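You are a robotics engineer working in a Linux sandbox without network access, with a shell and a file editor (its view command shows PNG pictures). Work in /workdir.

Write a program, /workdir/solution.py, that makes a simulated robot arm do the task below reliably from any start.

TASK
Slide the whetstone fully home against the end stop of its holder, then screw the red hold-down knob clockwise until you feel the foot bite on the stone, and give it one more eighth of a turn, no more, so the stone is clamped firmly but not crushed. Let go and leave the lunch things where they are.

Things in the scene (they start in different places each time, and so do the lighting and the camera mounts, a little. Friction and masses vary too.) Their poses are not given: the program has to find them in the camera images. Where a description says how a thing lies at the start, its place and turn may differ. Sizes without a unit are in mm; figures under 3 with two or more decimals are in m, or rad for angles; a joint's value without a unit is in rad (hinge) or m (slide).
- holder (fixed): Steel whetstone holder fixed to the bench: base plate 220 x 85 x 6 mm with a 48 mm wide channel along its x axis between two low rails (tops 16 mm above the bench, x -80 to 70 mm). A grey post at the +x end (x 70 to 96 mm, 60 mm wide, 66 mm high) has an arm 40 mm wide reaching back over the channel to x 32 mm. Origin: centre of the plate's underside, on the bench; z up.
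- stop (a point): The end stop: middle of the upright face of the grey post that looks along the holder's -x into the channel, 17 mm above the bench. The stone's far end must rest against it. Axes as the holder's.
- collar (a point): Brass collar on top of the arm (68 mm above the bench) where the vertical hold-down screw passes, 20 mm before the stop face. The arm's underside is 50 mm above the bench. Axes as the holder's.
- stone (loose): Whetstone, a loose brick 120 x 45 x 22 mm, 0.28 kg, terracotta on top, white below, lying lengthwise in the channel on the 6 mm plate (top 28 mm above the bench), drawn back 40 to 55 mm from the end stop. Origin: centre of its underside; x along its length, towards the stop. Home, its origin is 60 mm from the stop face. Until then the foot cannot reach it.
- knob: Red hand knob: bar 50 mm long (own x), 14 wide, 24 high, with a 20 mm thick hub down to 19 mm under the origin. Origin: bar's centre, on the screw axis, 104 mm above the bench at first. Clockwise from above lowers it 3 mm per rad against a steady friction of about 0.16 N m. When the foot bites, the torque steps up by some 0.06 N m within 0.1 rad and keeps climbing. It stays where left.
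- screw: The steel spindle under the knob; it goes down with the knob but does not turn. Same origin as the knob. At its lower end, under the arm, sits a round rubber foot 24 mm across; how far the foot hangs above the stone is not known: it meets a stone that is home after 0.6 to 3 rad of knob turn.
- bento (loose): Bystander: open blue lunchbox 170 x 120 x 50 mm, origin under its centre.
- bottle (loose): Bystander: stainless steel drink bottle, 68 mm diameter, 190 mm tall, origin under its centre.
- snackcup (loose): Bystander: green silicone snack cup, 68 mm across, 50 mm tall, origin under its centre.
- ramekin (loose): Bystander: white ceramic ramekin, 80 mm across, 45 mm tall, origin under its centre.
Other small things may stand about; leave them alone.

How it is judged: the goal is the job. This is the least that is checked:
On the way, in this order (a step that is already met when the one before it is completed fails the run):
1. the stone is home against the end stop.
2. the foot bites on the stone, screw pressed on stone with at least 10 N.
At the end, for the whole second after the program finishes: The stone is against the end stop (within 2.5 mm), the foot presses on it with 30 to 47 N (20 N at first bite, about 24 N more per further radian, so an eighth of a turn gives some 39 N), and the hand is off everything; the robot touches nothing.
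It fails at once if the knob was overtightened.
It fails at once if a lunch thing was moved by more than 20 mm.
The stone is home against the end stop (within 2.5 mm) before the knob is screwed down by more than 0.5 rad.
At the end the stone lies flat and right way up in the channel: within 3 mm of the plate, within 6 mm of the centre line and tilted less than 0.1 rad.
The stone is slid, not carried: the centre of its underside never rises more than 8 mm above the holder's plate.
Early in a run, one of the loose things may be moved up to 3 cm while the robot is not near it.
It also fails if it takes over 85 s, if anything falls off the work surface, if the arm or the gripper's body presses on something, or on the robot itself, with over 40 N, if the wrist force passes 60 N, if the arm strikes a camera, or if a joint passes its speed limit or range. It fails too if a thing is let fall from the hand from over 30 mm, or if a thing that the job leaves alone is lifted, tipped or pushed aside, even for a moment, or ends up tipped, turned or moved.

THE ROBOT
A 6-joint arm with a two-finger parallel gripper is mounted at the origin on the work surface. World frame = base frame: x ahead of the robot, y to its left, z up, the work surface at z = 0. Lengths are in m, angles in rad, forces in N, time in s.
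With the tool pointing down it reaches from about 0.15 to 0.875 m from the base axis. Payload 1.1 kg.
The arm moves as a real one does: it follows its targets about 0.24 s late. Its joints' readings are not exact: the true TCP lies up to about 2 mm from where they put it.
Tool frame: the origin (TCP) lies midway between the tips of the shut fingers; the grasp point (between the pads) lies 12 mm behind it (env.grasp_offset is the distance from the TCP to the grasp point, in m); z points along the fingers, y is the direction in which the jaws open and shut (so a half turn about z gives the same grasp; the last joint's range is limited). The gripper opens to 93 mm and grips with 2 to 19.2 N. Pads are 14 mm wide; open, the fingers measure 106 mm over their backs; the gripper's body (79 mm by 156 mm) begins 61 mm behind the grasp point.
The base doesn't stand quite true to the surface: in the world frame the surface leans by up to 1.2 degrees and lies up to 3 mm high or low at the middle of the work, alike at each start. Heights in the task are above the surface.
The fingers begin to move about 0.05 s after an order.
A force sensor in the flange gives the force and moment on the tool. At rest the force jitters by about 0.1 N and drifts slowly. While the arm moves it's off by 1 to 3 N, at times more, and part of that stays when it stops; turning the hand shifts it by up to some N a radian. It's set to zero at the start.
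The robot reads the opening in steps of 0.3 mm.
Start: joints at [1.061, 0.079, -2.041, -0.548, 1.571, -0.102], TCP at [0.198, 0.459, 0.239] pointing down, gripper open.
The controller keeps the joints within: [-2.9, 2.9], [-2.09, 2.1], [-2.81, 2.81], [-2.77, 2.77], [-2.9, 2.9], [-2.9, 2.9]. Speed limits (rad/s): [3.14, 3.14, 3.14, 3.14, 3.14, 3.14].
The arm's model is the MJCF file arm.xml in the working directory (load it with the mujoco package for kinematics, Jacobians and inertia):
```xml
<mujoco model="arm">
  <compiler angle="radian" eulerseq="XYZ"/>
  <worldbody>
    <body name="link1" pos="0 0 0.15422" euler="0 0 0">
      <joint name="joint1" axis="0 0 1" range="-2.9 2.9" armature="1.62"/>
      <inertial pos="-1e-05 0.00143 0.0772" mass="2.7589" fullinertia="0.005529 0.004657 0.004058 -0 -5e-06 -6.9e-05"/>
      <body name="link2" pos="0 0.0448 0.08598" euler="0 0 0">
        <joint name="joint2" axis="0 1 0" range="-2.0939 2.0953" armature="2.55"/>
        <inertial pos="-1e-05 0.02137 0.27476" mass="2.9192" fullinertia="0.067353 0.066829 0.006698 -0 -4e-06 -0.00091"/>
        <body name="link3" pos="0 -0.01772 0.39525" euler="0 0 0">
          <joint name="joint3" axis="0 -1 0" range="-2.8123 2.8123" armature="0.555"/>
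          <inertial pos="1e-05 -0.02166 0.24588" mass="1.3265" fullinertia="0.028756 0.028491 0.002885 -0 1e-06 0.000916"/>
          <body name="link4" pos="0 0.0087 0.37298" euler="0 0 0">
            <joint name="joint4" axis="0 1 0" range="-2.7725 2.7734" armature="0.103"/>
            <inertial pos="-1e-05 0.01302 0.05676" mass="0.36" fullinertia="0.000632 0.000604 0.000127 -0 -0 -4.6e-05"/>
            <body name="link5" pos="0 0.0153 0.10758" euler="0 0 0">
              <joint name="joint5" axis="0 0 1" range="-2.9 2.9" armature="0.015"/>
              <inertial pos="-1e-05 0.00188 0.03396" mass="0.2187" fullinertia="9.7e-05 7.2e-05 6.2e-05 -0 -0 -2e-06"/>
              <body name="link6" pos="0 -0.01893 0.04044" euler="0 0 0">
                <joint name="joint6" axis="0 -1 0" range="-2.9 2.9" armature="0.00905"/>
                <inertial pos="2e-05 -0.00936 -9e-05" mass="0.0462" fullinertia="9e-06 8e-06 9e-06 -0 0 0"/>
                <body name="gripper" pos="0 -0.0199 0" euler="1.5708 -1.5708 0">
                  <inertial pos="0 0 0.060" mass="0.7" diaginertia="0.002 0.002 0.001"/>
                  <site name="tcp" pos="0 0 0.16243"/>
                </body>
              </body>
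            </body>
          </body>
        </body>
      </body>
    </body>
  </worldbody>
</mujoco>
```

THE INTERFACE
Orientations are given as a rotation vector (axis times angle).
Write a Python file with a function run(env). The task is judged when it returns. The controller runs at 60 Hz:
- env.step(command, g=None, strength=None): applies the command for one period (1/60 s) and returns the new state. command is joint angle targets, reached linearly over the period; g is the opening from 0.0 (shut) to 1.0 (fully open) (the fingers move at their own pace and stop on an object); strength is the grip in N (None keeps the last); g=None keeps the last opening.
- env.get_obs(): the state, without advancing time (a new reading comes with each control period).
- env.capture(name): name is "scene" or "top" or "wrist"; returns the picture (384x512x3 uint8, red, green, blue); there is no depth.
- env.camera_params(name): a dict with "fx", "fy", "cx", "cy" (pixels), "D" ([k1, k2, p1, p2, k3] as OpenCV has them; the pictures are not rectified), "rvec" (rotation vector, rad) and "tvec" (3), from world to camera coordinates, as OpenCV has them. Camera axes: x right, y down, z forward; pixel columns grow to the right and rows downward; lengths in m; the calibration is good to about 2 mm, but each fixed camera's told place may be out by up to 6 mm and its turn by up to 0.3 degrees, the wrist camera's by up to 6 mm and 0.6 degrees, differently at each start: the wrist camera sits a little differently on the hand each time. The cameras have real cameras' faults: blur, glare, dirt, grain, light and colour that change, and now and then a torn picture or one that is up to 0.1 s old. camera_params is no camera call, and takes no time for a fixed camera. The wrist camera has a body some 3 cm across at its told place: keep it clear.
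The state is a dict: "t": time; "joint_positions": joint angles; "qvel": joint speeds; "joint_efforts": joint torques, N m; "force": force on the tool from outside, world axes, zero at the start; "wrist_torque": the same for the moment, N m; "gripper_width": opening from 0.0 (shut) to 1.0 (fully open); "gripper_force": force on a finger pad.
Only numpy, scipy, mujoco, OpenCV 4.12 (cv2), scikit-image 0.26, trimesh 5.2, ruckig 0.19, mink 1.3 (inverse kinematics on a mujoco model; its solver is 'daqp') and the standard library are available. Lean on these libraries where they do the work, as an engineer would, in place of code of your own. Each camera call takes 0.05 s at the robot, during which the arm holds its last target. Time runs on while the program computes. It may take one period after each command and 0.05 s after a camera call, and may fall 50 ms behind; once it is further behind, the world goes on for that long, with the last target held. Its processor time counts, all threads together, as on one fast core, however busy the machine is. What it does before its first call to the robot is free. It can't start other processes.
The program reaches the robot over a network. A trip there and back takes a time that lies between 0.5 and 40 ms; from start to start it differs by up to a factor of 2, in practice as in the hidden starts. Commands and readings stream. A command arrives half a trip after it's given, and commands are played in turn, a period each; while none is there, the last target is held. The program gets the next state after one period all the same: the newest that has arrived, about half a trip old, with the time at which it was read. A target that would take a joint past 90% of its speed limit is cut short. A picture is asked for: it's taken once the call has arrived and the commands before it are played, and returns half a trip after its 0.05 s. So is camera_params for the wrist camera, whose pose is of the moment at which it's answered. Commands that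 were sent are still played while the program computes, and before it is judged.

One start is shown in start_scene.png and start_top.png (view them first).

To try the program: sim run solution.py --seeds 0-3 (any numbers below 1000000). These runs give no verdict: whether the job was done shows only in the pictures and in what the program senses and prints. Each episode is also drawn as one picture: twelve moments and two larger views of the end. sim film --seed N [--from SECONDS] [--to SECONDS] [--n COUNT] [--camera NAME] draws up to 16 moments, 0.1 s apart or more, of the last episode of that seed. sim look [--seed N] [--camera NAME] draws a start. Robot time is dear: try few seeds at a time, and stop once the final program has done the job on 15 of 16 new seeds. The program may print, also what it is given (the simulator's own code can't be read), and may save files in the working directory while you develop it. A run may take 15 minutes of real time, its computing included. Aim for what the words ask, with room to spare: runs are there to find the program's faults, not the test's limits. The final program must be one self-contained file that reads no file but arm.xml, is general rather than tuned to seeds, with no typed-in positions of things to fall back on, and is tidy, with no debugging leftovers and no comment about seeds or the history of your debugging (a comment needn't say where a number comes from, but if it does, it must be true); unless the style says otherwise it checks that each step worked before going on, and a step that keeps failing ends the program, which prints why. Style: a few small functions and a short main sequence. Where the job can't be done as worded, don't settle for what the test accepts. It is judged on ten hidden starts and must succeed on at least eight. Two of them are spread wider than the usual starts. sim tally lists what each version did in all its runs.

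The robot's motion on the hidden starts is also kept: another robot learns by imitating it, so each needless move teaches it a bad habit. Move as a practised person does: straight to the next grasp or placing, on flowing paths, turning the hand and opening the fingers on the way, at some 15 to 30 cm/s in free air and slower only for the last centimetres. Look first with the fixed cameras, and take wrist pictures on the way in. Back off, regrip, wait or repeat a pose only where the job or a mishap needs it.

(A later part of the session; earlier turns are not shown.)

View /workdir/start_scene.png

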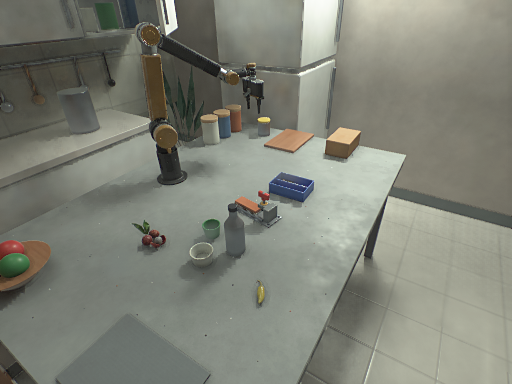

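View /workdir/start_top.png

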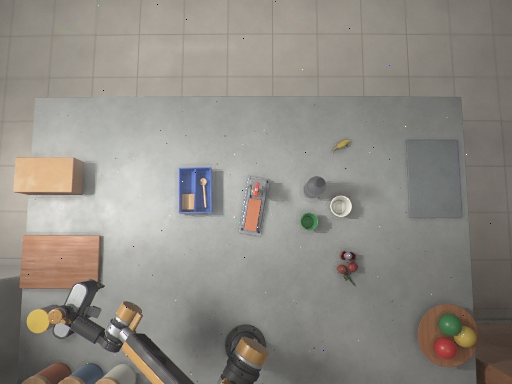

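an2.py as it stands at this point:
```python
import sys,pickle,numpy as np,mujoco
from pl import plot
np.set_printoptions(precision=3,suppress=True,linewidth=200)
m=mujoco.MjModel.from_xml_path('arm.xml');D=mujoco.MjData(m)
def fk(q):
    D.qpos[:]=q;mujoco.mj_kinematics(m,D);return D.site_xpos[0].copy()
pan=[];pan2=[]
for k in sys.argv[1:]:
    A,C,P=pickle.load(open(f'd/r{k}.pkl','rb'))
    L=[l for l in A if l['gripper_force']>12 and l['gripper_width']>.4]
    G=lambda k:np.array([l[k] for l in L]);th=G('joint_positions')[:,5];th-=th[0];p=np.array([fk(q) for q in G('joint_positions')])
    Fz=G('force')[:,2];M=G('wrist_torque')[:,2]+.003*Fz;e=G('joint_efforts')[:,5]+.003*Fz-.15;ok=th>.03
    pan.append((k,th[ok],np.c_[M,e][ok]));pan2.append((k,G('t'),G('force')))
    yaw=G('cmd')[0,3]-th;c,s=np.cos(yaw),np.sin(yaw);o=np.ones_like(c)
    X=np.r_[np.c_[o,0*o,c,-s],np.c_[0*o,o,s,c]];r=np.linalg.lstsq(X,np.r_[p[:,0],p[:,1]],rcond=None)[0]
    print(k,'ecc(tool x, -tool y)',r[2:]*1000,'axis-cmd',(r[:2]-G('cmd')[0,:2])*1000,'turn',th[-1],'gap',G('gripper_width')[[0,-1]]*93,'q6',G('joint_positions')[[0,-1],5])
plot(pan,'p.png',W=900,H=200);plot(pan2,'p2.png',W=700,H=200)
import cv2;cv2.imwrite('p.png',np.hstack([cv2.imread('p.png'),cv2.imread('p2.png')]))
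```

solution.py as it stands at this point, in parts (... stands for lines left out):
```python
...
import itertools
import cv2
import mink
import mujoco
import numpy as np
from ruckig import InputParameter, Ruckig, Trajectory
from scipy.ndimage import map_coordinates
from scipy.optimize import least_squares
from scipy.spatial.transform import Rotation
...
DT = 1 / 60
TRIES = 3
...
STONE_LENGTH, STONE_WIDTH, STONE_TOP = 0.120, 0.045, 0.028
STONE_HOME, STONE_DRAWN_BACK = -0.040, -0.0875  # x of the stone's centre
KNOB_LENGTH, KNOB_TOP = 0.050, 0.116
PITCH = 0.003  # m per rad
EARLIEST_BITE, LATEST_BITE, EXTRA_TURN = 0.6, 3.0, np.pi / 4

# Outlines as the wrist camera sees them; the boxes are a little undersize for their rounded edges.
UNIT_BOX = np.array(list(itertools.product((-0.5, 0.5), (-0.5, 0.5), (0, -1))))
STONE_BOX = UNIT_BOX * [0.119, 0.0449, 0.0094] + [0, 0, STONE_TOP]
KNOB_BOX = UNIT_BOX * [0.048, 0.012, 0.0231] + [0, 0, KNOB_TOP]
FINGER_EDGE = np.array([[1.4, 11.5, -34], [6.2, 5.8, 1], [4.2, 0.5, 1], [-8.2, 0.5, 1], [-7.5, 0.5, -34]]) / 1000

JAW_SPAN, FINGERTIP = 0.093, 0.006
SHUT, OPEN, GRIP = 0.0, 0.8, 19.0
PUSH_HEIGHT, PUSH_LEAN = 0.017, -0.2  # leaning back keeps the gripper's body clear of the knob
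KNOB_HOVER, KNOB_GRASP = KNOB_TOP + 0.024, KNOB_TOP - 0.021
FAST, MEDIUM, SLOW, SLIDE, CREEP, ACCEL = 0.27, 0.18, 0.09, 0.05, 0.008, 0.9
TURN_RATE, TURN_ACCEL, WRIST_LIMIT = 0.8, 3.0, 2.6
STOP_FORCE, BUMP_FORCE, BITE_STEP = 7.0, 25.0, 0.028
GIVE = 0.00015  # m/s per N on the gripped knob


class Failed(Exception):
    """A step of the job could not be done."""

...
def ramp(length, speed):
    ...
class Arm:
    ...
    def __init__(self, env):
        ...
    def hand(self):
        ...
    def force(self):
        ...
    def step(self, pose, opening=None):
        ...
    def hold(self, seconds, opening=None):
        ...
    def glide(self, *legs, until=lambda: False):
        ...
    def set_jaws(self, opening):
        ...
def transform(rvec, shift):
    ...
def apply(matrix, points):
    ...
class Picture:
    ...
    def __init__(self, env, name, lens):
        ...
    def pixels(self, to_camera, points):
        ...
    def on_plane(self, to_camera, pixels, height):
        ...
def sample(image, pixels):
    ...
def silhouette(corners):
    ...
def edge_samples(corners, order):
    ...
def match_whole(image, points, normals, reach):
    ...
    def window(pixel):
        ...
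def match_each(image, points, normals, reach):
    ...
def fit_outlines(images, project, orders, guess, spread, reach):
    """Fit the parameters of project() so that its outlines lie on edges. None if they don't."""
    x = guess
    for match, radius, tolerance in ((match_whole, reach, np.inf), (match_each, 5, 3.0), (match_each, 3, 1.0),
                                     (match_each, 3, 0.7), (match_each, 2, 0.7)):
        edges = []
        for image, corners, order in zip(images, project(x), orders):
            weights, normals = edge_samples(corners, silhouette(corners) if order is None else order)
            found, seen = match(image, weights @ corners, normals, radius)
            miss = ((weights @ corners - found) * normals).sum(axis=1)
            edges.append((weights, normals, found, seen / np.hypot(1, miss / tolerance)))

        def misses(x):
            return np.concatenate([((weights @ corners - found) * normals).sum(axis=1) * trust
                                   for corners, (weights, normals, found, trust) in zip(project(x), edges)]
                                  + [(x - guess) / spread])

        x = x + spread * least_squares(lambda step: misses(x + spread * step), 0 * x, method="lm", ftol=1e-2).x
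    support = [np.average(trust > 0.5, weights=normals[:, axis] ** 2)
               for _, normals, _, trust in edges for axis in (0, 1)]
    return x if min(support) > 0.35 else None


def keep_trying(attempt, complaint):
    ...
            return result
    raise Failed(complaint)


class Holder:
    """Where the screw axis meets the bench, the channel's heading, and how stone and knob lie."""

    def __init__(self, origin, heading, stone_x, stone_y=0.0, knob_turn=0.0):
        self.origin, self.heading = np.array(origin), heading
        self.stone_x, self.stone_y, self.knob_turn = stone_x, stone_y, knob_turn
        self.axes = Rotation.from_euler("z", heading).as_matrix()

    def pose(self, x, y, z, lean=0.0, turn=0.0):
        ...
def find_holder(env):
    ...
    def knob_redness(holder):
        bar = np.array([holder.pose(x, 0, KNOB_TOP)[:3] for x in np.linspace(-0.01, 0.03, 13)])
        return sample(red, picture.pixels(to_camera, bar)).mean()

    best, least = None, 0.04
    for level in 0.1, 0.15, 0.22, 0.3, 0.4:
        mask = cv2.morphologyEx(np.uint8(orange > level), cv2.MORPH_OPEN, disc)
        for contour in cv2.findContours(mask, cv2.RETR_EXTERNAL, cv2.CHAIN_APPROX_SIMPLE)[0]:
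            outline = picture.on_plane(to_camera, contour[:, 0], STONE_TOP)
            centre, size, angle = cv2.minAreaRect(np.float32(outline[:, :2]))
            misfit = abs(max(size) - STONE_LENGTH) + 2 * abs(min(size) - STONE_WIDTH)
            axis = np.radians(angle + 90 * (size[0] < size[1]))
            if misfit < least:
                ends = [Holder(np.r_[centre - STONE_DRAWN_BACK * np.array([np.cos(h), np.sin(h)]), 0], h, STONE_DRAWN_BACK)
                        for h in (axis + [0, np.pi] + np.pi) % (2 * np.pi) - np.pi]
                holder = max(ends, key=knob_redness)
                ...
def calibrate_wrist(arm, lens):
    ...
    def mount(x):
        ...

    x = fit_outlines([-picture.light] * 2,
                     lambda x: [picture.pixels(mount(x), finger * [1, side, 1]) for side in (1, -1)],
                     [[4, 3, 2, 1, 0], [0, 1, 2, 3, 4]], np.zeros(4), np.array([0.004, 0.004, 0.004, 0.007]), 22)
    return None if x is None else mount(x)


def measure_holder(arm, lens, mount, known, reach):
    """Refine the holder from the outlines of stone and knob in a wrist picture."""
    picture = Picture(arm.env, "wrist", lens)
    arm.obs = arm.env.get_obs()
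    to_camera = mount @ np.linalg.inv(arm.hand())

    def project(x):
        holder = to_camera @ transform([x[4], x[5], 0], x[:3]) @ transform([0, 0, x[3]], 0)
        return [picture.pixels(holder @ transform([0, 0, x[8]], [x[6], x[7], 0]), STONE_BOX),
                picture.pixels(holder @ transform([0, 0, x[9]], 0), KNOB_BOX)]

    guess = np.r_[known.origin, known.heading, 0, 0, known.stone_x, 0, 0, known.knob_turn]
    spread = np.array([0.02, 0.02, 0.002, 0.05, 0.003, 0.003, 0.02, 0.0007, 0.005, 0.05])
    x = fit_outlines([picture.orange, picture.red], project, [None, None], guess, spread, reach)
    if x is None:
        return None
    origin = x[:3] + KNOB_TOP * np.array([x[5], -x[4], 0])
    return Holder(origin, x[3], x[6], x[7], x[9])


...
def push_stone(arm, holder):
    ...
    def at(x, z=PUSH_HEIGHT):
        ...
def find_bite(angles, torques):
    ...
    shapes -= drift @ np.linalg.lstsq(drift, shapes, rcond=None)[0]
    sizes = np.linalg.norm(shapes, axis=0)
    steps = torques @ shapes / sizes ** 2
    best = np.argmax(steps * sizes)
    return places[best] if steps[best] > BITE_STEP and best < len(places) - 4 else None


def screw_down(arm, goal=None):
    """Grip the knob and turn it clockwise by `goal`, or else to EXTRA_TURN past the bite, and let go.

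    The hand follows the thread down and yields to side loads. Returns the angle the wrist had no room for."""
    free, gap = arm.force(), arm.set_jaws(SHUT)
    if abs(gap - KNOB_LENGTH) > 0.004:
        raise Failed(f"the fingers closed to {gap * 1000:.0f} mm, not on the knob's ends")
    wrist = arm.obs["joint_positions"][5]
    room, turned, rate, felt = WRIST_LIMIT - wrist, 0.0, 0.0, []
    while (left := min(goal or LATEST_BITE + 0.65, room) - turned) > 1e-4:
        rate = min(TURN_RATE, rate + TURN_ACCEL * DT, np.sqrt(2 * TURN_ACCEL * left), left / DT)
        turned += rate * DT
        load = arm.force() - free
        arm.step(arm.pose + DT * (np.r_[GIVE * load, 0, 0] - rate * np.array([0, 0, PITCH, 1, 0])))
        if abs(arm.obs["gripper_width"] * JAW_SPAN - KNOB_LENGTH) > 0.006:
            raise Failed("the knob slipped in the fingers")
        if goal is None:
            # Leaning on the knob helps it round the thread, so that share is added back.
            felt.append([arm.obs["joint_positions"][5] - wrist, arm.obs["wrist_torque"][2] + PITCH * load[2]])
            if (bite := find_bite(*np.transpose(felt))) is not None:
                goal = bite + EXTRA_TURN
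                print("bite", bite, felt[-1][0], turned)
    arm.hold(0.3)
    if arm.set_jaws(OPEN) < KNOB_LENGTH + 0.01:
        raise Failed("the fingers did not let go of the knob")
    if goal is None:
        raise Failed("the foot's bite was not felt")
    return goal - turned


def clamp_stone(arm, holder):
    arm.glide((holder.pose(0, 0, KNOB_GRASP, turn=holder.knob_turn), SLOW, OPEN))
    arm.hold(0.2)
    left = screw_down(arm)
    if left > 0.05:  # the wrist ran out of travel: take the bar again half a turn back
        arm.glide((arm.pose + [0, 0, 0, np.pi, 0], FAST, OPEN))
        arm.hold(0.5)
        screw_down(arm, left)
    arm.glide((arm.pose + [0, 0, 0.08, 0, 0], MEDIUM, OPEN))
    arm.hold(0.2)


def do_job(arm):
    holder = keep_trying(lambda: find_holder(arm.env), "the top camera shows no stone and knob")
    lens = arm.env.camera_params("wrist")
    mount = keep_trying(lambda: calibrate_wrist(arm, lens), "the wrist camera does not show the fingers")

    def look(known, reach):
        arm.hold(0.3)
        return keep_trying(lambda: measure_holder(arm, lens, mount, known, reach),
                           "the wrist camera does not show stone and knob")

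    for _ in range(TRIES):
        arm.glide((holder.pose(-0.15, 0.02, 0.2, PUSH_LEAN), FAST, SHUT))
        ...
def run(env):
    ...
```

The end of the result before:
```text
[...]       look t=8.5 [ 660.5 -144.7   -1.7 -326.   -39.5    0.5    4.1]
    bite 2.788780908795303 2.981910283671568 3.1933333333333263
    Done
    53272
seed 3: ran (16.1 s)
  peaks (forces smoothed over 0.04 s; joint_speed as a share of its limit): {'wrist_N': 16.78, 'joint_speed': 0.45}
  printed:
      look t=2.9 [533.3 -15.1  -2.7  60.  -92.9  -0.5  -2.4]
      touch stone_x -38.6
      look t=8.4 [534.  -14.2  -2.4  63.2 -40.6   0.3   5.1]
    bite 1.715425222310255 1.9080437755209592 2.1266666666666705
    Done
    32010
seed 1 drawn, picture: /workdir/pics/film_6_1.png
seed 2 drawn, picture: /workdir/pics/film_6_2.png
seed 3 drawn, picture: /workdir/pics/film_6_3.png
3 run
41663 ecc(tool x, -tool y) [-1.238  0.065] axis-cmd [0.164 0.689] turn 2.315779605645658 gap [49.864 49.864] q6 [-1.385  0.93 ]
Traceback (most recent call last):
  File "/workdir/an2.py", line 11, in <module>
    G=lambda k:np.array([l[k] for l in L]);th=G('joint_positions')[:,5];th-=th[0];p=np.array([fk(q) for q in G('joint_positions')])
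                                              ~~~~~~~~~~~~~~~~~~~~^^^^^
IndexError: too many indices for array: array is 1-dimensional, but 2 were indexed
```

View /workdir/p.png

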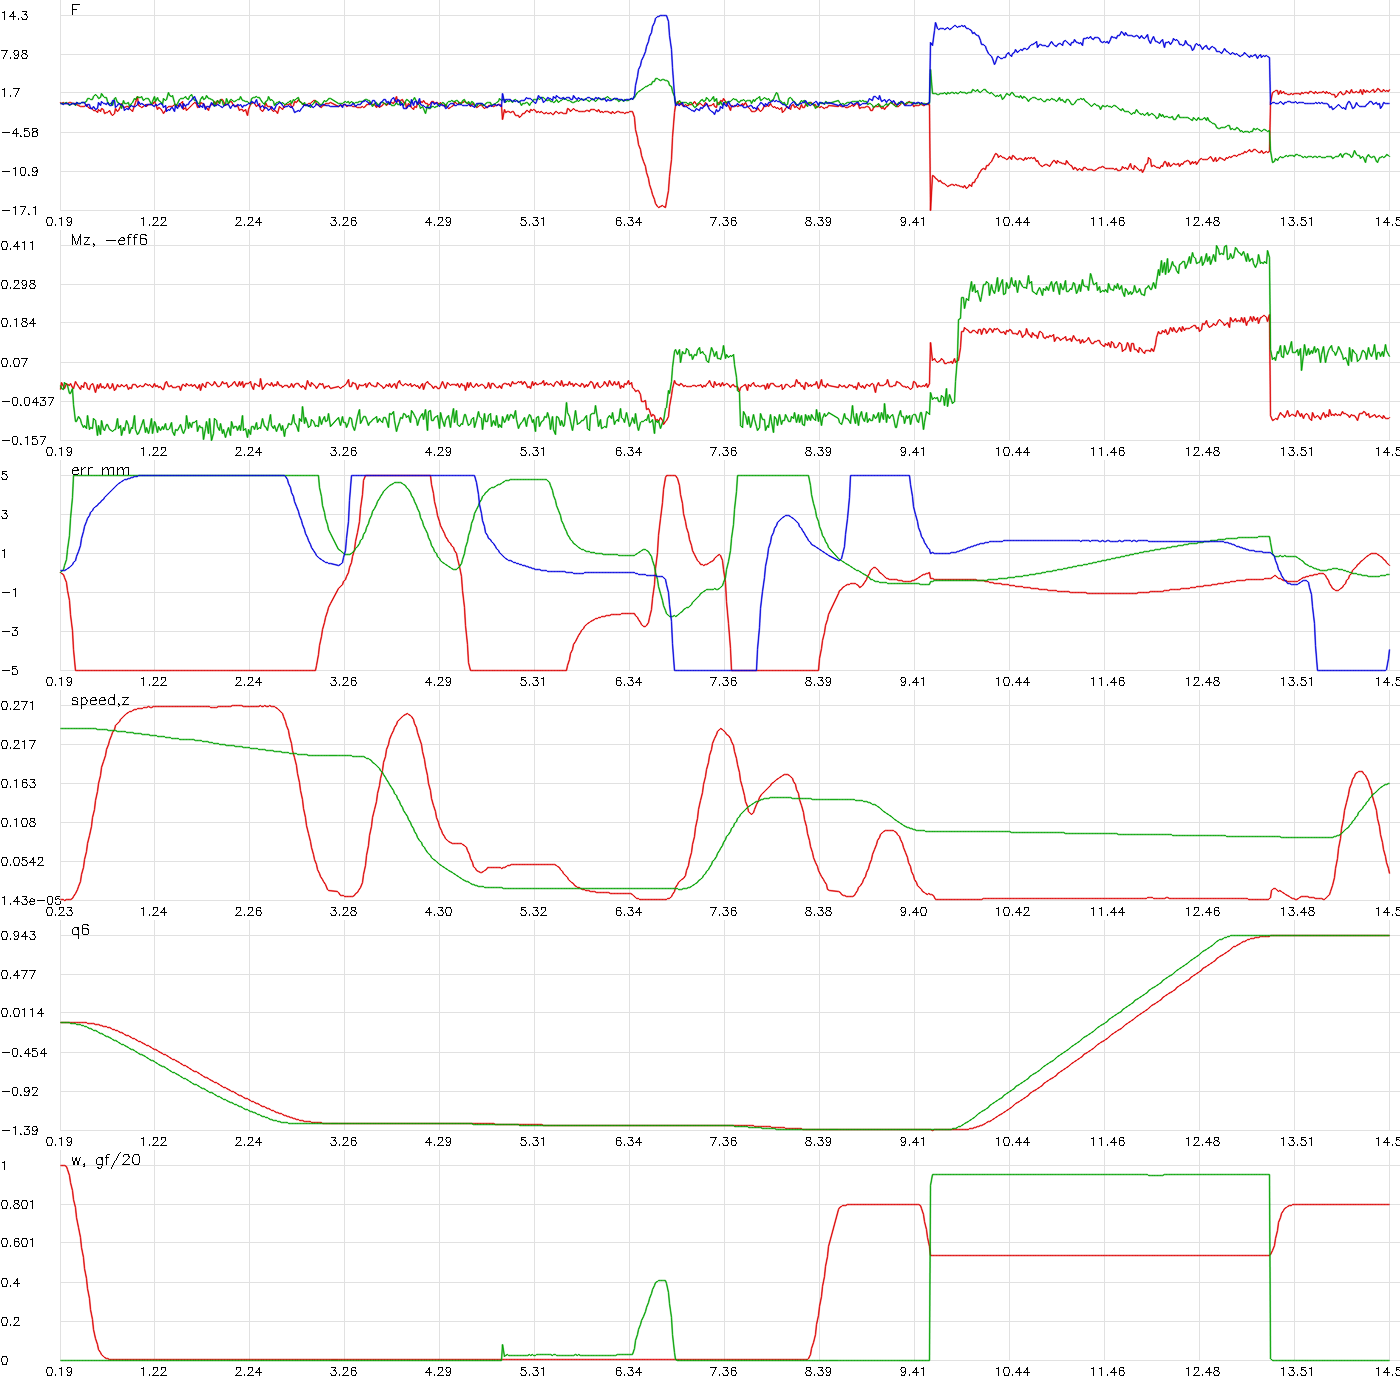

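```bash
cd /workdir; sed -i "s/^    G=lambda k:np.array(\[l\[k\] for l in L\]);th/    if not L: continue\n&/" an2.py; python an2.py 41663 53272 32010
cat > rep.py <<'E'
import sys,pickle,numpy as np,cv2,solution as s,viz
np.set_printoptions(precision=1,suppress=True,linewidth=200)
class Env:
    def __init__(e,c,P): e.c=c;e.P=P
    def get_obs(e): return e.c[2]
    def capture(e,n): return e.c[1]
    def camera_params(e,n): return e.P[n]
rows=[]
for k in sys.argv[1:]:
    L,C,P=pickle.load(open(f'd/r{k}.pkl','rb'));lens=P['wrist']
    H=s.find_holder(Env(C[0],P));M=s.calibrate_wrist(s.Arm(Env(C[1],P)),lens);row=[]
    for i,c in enumerate(C[2:4]):
        if i: H.stone_x=-.04
        h=s.measure_holder(s.Arm(Env(c,P)),lens,M,H,15 if i else 55);H=h or H
        print(k,h and np.r_[h.origin,h.heading,h.stone_x,h.stone_y,h.knob_turn]*1000)
        row+=[c[1][130:300,60:480,::-1],viz.draw(viz.REC[-1],1)[130:300,60:480]]
    rows.append(np.hstack(row))
cv2.imwrite('m.png',np.vstack(rows))
E
python rep.py 19226 41663 53272 32010
```

View /workdir/p.png

View /workdir/m.png

```text
41663 ecc(tool x, -tool y) [-1.238  0.065] axis-cmd [0.164 0.689] turn 2.315779605645658 gap [49.864 49.864] q6 [-1.385  0.93 ]
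53272 ecc(tool x, -tool y) [-0.632 -0.002] axis-cmd [0.01  0.706] turn 3.56412168960411 gap [49.864 49.864] q6 [-1.54   2.024]
32010 ecc(tool x, -tool y) [-0.965  0.025] axis-cmd [-0.354  0.879] turn 2.489336510125707 gap [49.864 49.864] q6 [-1.761  0.728]
19226 [578.8  44.4  -3.5 371.8 -90.7  -0.4 -13.1]
19226 None
41663 [ 682.8  -87.    -1.1 -390.   -82.4    0.5   -6. ]
41663 [ 684.3  -86.4   -0.7 -391.2  -40.9    0.2    5.8]
53272 [ 660.8 -144.3   -0.3 -329.8  -84.8   -0.    -0.7]
53272 [ 660.5 -144.8   -1.8 -326.   -39.6    0.5    3.1]
32010 [533.2 -15.1  -2.7  60.1 -92.9  -0.5  -2.1]
32010 [534.  -14.2  -2.4  63.3 -40.5   0.3   5. ]
```

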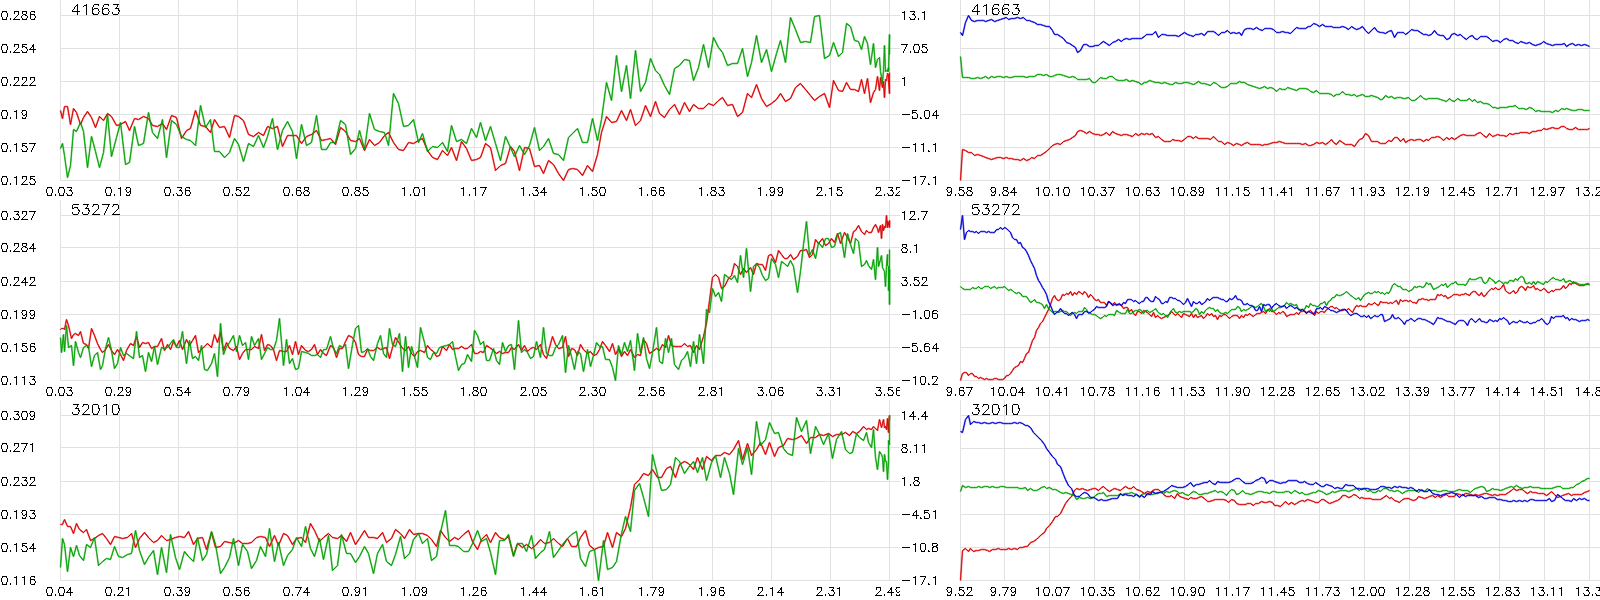

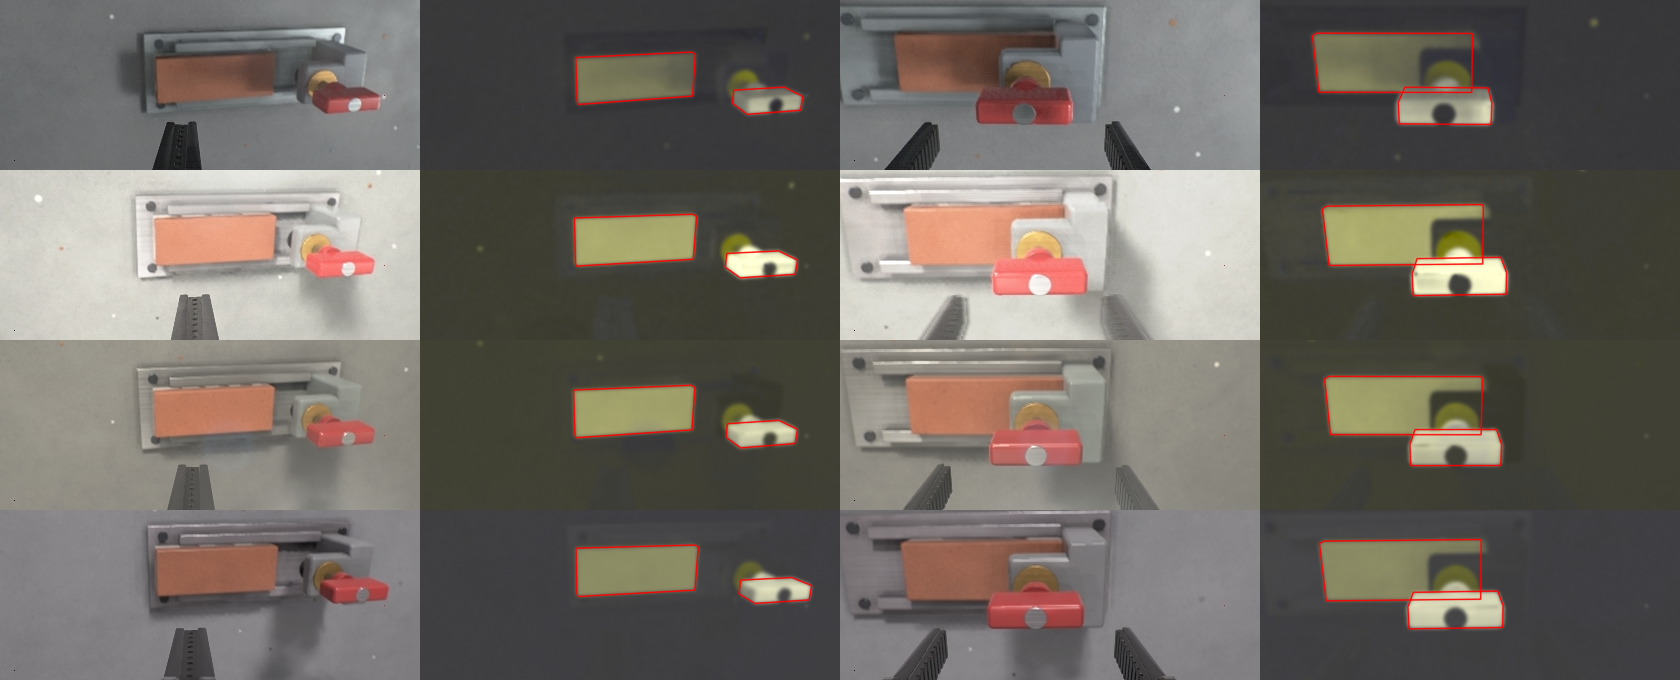

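```bash
cd /workdir; python - <<'E'
s=open('solution.py').read()
def sub(a,b,new):
    global s
    i=s.index(a);j=s.index(b,i);s=s[:i]+new+s[j:]
def rep(a,b):
    global s
    assert a in s,a
    s=s.replace(a,b)
sub('FINGER_EDGE =','\n\nJAW','''STONE_REAR = [4, 0, 2, 3, 7]  # corners of STONE_BOX along the outline that still shows once it is home
FINGER_EDGE = np.array([[2.3, 11.5, -34], [7.1, 5.8, 1], [5.1, 0.5, 1], [-7.3, 0.5, 1], [-6.6, 0.5, -34]]) / 1000''')
rep('known, reach):\n    """Refine','known, reach, stone_outline=None):\n    """Refine')
rep('[None, None], guess','[stone_outline, None], guess')
rep('def look(known, reach):','def look(known, reach, stone_outline=None):')
rep('mount, known, reach),','mount, known, reach, stone_outline),')
rep('reach=15)','reach=15, stone_outline=STONE_REAR)')
sub('def screw_down','def clamp_stone','''def stiffening(angles, efforts):
    """How much harder the wrist motor works now than it did before the foot could bite."""
    early = (angles > 0.15) & (angles < EARLIEST_BITE - 0.1)
    return efforts[-15:].mean() - efforts[early].mean() if angles[-1] > EARLIEST_BITE else 0.0


def screw_down(arm, goal=None):
    """Grip the knob, turn it clockwise by `goal`, or else to EXTRA_TURN past the bite, and let go.

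    The hand follows the thread down and yields to side loads. Returns the angle the wrist had no room for."""
    free, gap = arm.force(), arm.set_jaws(SHUT)
    if abs(gap - KNOB_LENGTH) > 0.004:
        raise Failed(f"the fingers closed to {gap * 1000:.0f} mm, not on the knob's ends")
    wrist = arm.obs["joint_positions"][5]
    room, turned, rate, felt = WRIST_LIMIT - wrist, 0.0, 0.0, []
    while (left := min(goal or LATEST_BITE + 0.65, room) - turned) > 1e-4:
        rate = min(TURN_RATE, rate + TURN_ACCEL * DT, np.sqrt(2 * TURN_ACCEL * left), left / DT)
        turned += rate * DT
        load = arm.force() - free
        arm.step(arm.pose + DT * (np.r_[GIVE * load, 0, 0] - rate * np.array([0, 0, PITCH, 1, 0])))
        if abs(arm.obs["gripper_width"] * JAW_SPAN - KNOB_LENGTH) > 0.006:
            raise Failed("the knob slipped in the fingers")
        if goal is None:
            helped = PITCH * load[2]  # leaning on the knob helps it round the thread
            felt.append([arm.obs["joint_positions"][5] - wrist, arm.obs["wrist_torque"][2] + helped,
                         arm.obs["joint_efforts"][5] + helped])
            angles, torques, efforts = np.transpose(felt)
            if (bite := find_bite(angles, torques)) is not None and stiffening(angles, efforts) > BITE_STEP:
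                goal = bite + EXTRA_TURN
                print(f"The foot bit after {bite:.2f} rad.")
            elif stiffening(angles, efforts) > TOO_STIFF:
                break
    arm.hold(0.3)
    if arm.set_jaws(OPEN) < KNOB_LENGTH + 0.01:
        raise Failed("the fingers did not let go of the knob")
    if goal is None:
        raise Failed(f"no clear bite was felt in {turned:.1f} rad of turning")
    return goal - turned


''')
rep('STOP_FORCE, BUMP_FORCE, BITE_STEP = 7.0, 25.0, 0.028','STOP_FORCE, BUMP_FORCE = 7.0, 25.0  # N\nBITE_STEP, TOO_STIFF = 0.028, 0.12  # N m')
rep('''                ends = [Holder(np.r_[centre - STONE_DRAWN_BACK * np.array([np.cos(h), np.sin(h)]), 0], h, STONE_DRAWN_BACK)
                        for h in (axis + [0, np.pi] + np.pi) % (2 * np.pi) - np.pi]
''','''                ends = [Holder(np.r_[centre, 0] - STONE_DRAWN_BACK * np.array([np.cos(h), np.sin(h), 0]), h)
                        for h in (axis + [0, np.pi] + np.pi) % (2 * np.pi) - np.pi]
''')
rep('heading, stone_x, stone_y=0.0','heading, stone_x=STONE_DRAWN_BACK, stone_y=0.0')
open('solution.py','w').write(s)
E
sed -i 's/15 if i else 55)/15 if i else 55,s.STONE_REAR if i else None)/' rep.py
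sed 's/^    return x if min(support)/    print(np.round(np.array(support)*100))\n&/' solution.py > /tmp/solution.py; cp rep.py viz.py /tmp/; python /tmp/rep.py 19226 41663 53272 32010
for s in $(seq 100 139); do sim look --seed $s --camera top; done | cut -d' ' -f2 > tops.txt
cat > top.py <<'E'
import pickle,cv2,numpy as np,solution as s
L,C,P=pickle.load(open('d/r41663.pkl','rb'));I=[]
class E:
    def capture(e,n): return img[...,::-1].copy()
    def camera_params(e,n): return P[n]
for f in open('tops.txt').read().split():
    img=cv2.imread(f);H=s.find_holder(E());print(H and np.round(np.r_[H.origin[:2],H.heading],2),end=' ')
    if H:
        c=P['top'];K=np.array([[c['fx'],0,c['cx']],[0,c['fy'],c['cy']],[0,0,1]])
        for p in cv2.projectPoints(np.array([H.pose(0,0,.116)[:3],H.pose(-.0875,0,.028)[:3]]),c['rvec'],c['tvec'],K,c['D'])[0][:,0]: cv2.circle(img,tuple(np.int32(p+.5).tolist()),2,(0,255,0),-1)
    I.append(img[100:260,130:400])
cv2.imwrite('m2.png',np.vstack([np.hstack(I[k:k+5]) for k in range(0,40,5)]))
E
python top.py
```

View /workdir/m2.png

```text
[97. 91. 83. 79.]
[100.  91. 100.  75.]
19226 [578.5  45.2  -3.5 371.8 -90.7  -0.4 -13.6]
[100.  60.  65.  71.]
19226 [577.9  44.8  -2.7 370.6 -40.8   0.9  -5.9]
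[96. 94. 81. 78.]
[100. 100.  91.  72.]
41663 [ 683.1  -86.1   -1.1 -390.   -82.3    0.5   -5.3]
[100.  78. 100.  77.]
41663 [ 684.7  -85.5   -0.5 -391.1  -40.7    0.1    5.4]
[100. 100. 100. 100.]
[100. 100.  91.  76.]
53272 [ 661.  -143.4   -0.2 -329.5  -84.8   -0.    -1.1]
[100.  77. 100.  88.]
53272 [ 660.8 -143.9   -1.6 -325.7  -39.5    0.5    5.2]
[96. 94. 97. 96.]
[100. 100.  83.  78.]
32010 [533.2 -14.2  -2.7  60.  -92.9  -0.5  -2.2]
[100.  77. 100.  79.]
32010 [533.9 -13.3  -2.3  63.3 -40.5   0.3   4.5]
[ 0.65 -0.01 -0.32] [0.69 0.07 0.05] [ 0.53  0.03 -0.15] [ 0.55 -0.15  0.29] [ 0.66  0.09 -0.31] [0.63 0.13 0.01] [ 0.62 -0.02 -0.05] [ 0.57 -0.03  0.19] [ 0.65 -0.04 -0.14] [ 0.7   0.15 -0.17] [ 0.62 -0.08 -0.01] [ 0.53 -0.12  0.14] [ 0.62  0.05 -0.43] [0.61 0.02 0.05] [ 0.57 -0.01  0.13] [ 0.69 -0.08  0.27] [0.62 0.21 0.39] [ 0.63 -0.2  -0.13] [ 0.64  0.12 -0.2 ] [ 0.67  0.13 -0.31] [ 0.64 -0.02  0.13] [ 0.67 -0.13  0.1 ] [ 0.65 -0.12 -0.22] [ 0.66 -0.2  -0.23] [0.63 0.08 0.2 ] [ 0.67  0.07 -0.22] [0.69 0.08 0.38] [ 0.6  -0.03  0.31] [ 0.61 -0.03 -0.09] [ 0.6  -0.09  0.35] [ 0.52 -0.06 -0.09] [ 0.69  0.06 -0.29] [0.54 0.01 0.31] [0.6  0.05 0.08] [0.69 0.04 0.21] [ 0.66 -0.07  0.39] [ 0.59 -0.1  -0.11] [ 0.68 -0.08  0.1 ] [0.61 0.03 0.35] [ 0.6   0.03 -0.38]
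```

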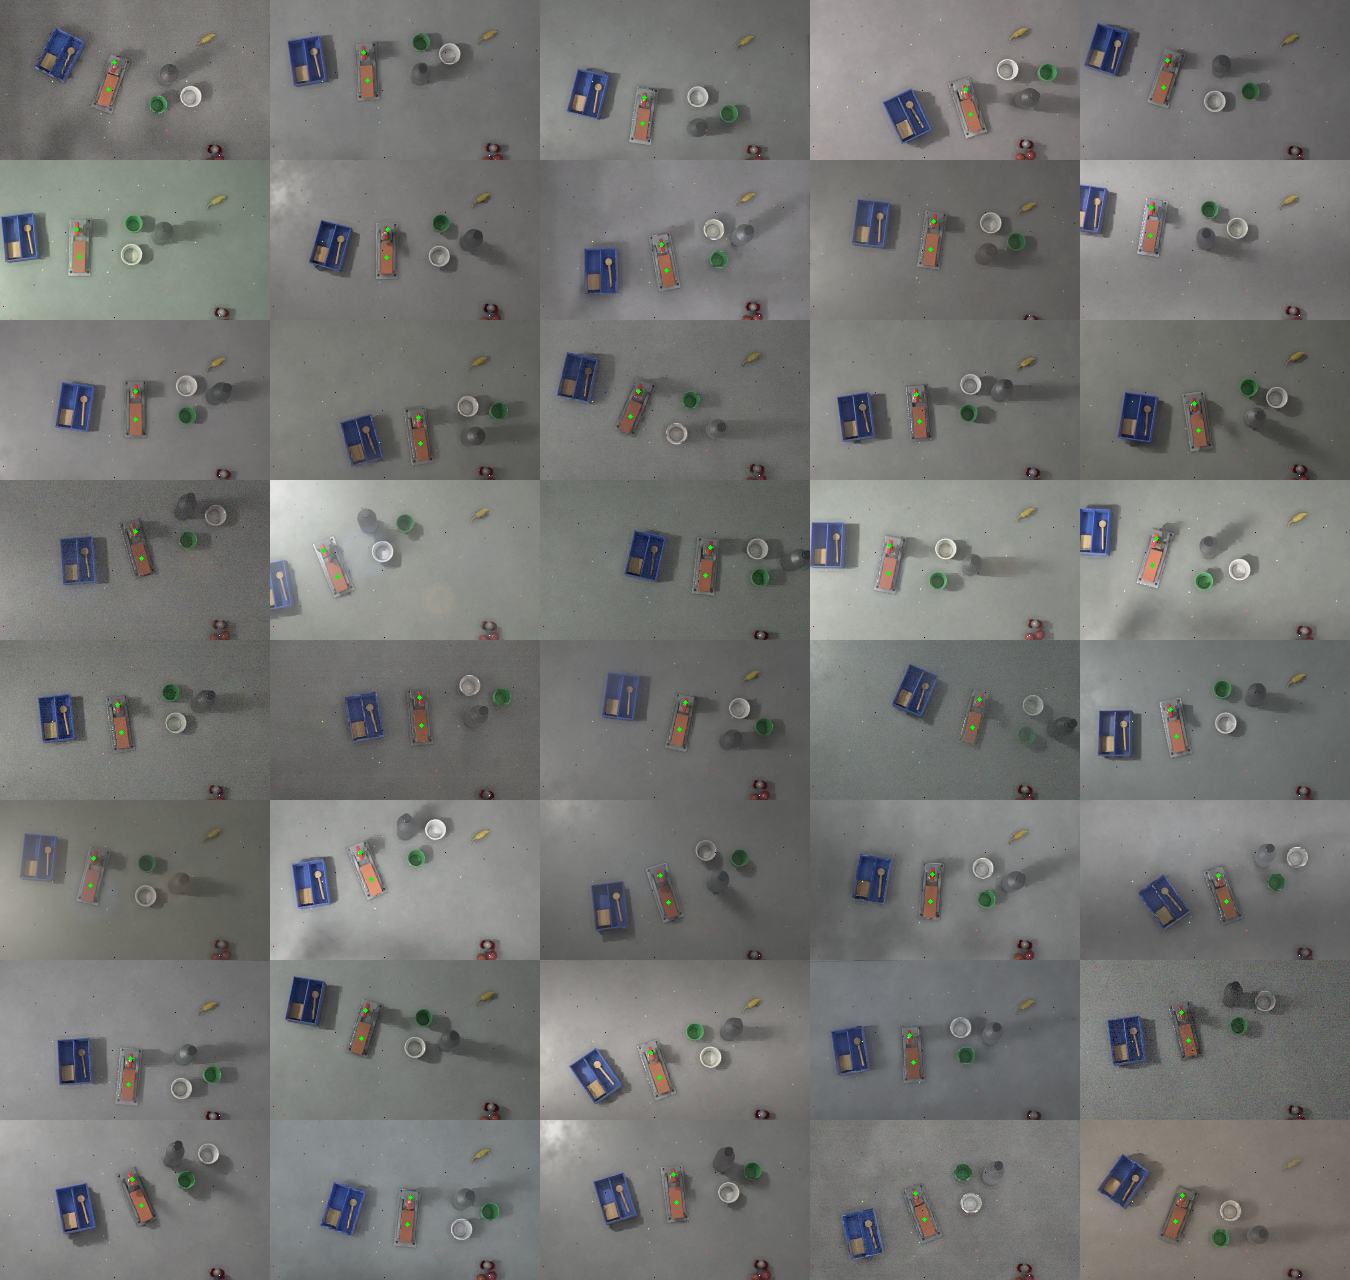

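```bash
cd /workdir; cat solution.py tail.py > dev.py; (for s in 116 123 134 112; do sim run dev.py --seeds $s; done; sed 's/0.8, 3.0, 2.6/0.8, 3.0, 2.6/; s/room, turned, rate, felt = WRIST_LIMIT - wrist/room, turned, rate, felt = (WRIST_LIMIT if goal else 0.4) - wrist/' dev.py > dev2.py; sim run dev2.py --seeds 3) | tee o.txt; K=$(grep -E '^ +[0-9]+$' o.txt); python an2.py $K; python rep.py $K >/dev/null
```

View /workdir/p.png

View /workdir/m.png

```text
seed 116: ran (13.79 s)
  peaks (forces smoothed over 0.04 s; joint_speed as a share of its limit): {'wrist_N': 19.13, 'joint_speed': 0.37}
  printed:
      look t=2.4 [610.2 212.1  -0.8 365.9 -87.3  -0.   -4.5]
      touch stone_x -40.9
      look t=7.5 [609.4 211.3   0.  369.4 -40.3   1.3  -6.4]
    The foot bit after 0.63 rad.
    Done
    19399
seed 116 drawn, picture: /workdir/pics/film_7_116.png
1 run
seed 123: ran (15.27 s)
  peaks (forces smoothed over 0.04 s; joint_speed as a share of its limit): {'wrist_N': 20.68, 'joint_speed': 0.26}
  printed:
      look t=3.5 [ 651.2 -201.5   -1.3 -250.2  -91.3    0.3    1.2]
      touch stone_x -39.0
      look t=8.9 [ 651.8 -202.4   -1.5 -247.6  -39.8    1.6    2.2]
    The foot bit after 0.66 rad.
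    Done
    39042
seed 123 drawn, picture: /workdir/pics/film_8_123.png
1 run
seed 134: ran (15.81 s)
  peaks (forces smoothed over 0.04 s; joint_speed as a share of its limit): {'wrist_N': 19.75, 'joint_speed': 0.3}
  printed:
      look t=3.0 [679.9  41.8   0.4 227.6 -89.    0.3  -2.6]
      touch stone_x -38.8
      look t=8.3 [680.5  42.1   0.7 227.8 -39.3   1.    1.4]
    The foot bit after 1.54 rad.
    Done
    47230
seed 134 drawn, picture: /workdir/pics/film_9_134.png
1 run
seed 112: ran (14.33 s)
  peaks (forces smoothed over 0.04 s; joint_speed as a share of its limit): {'wrist_N': 18.33, 'joint_speed': 0.3}
  printed:
      look t=2.5 [ 601.1   60.3   -0.7 -392.   -93.1   -0.1   -1.1]
      touch stone_x -40.1
      look t=7.9 [ 600.7   60.4   -2.  -388.3  -40.4   -0.3    3.3]
    The foot bit after 0.71 rad.
    Done
    38935
seed 112 drawn, picture: /workdir/pics/film_10_112.png
1 run
seed 3: ran (20.07 s)
  peaks (forces smoothed over 0.04 s; joint_speed as a share of its limit): {'wrist_N': 16.89, 'joint_speed': 0.58}
  printed:
      look t=2.9 [533.2 -14.2  -2.7  60.  -92.9  -0.5  -2.2]
      touch stone_x -38.7
      look t=8.4 [533.9 -13.2  -2.2  59.3 -40.6   0.    1.6]
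    The foot bit after 1.72 rad.
    Done
    32010
seed 3 drawn, picture: /workdir/pics/film_11_3.png
1 run
19399 ecc(tool x, -tool y) [0.288 0.031] axis-cmd [-0.828 -0.152] turn 1.4047580559649187 gap [49.864 49.864] q6 [-1.679 -0.274]
39042 ecc(tool x, -tool y) [1.026 0.059] axis-cmd [-0.625 -0.387] turn 1.4350417982788937 gap [49.864 49.864] q6 [-1.701 -0.266]
47230 ecc(tool x, -tool y) [0.339 0.058] axis-cmd [-0.36 -0.52] turn 2.3149444603464406 gap [49.864 49.864] q6 [-1.813  0.502]
38935 ecc(tool x, -tool y) [-0.409  0.006] axis-cmd [-0.049  0.537] turn 1.4817608319011162 gap [49.864 49.864] q6 [-1.171  0.311]
32010 ecc(tool x, -tool y) [-0.093  0.119] axis-cmd [-0.149 -0.109] turn -0.6508442935608978 gap [49.864 49.864] q6 [-1.752 -2.403]
```

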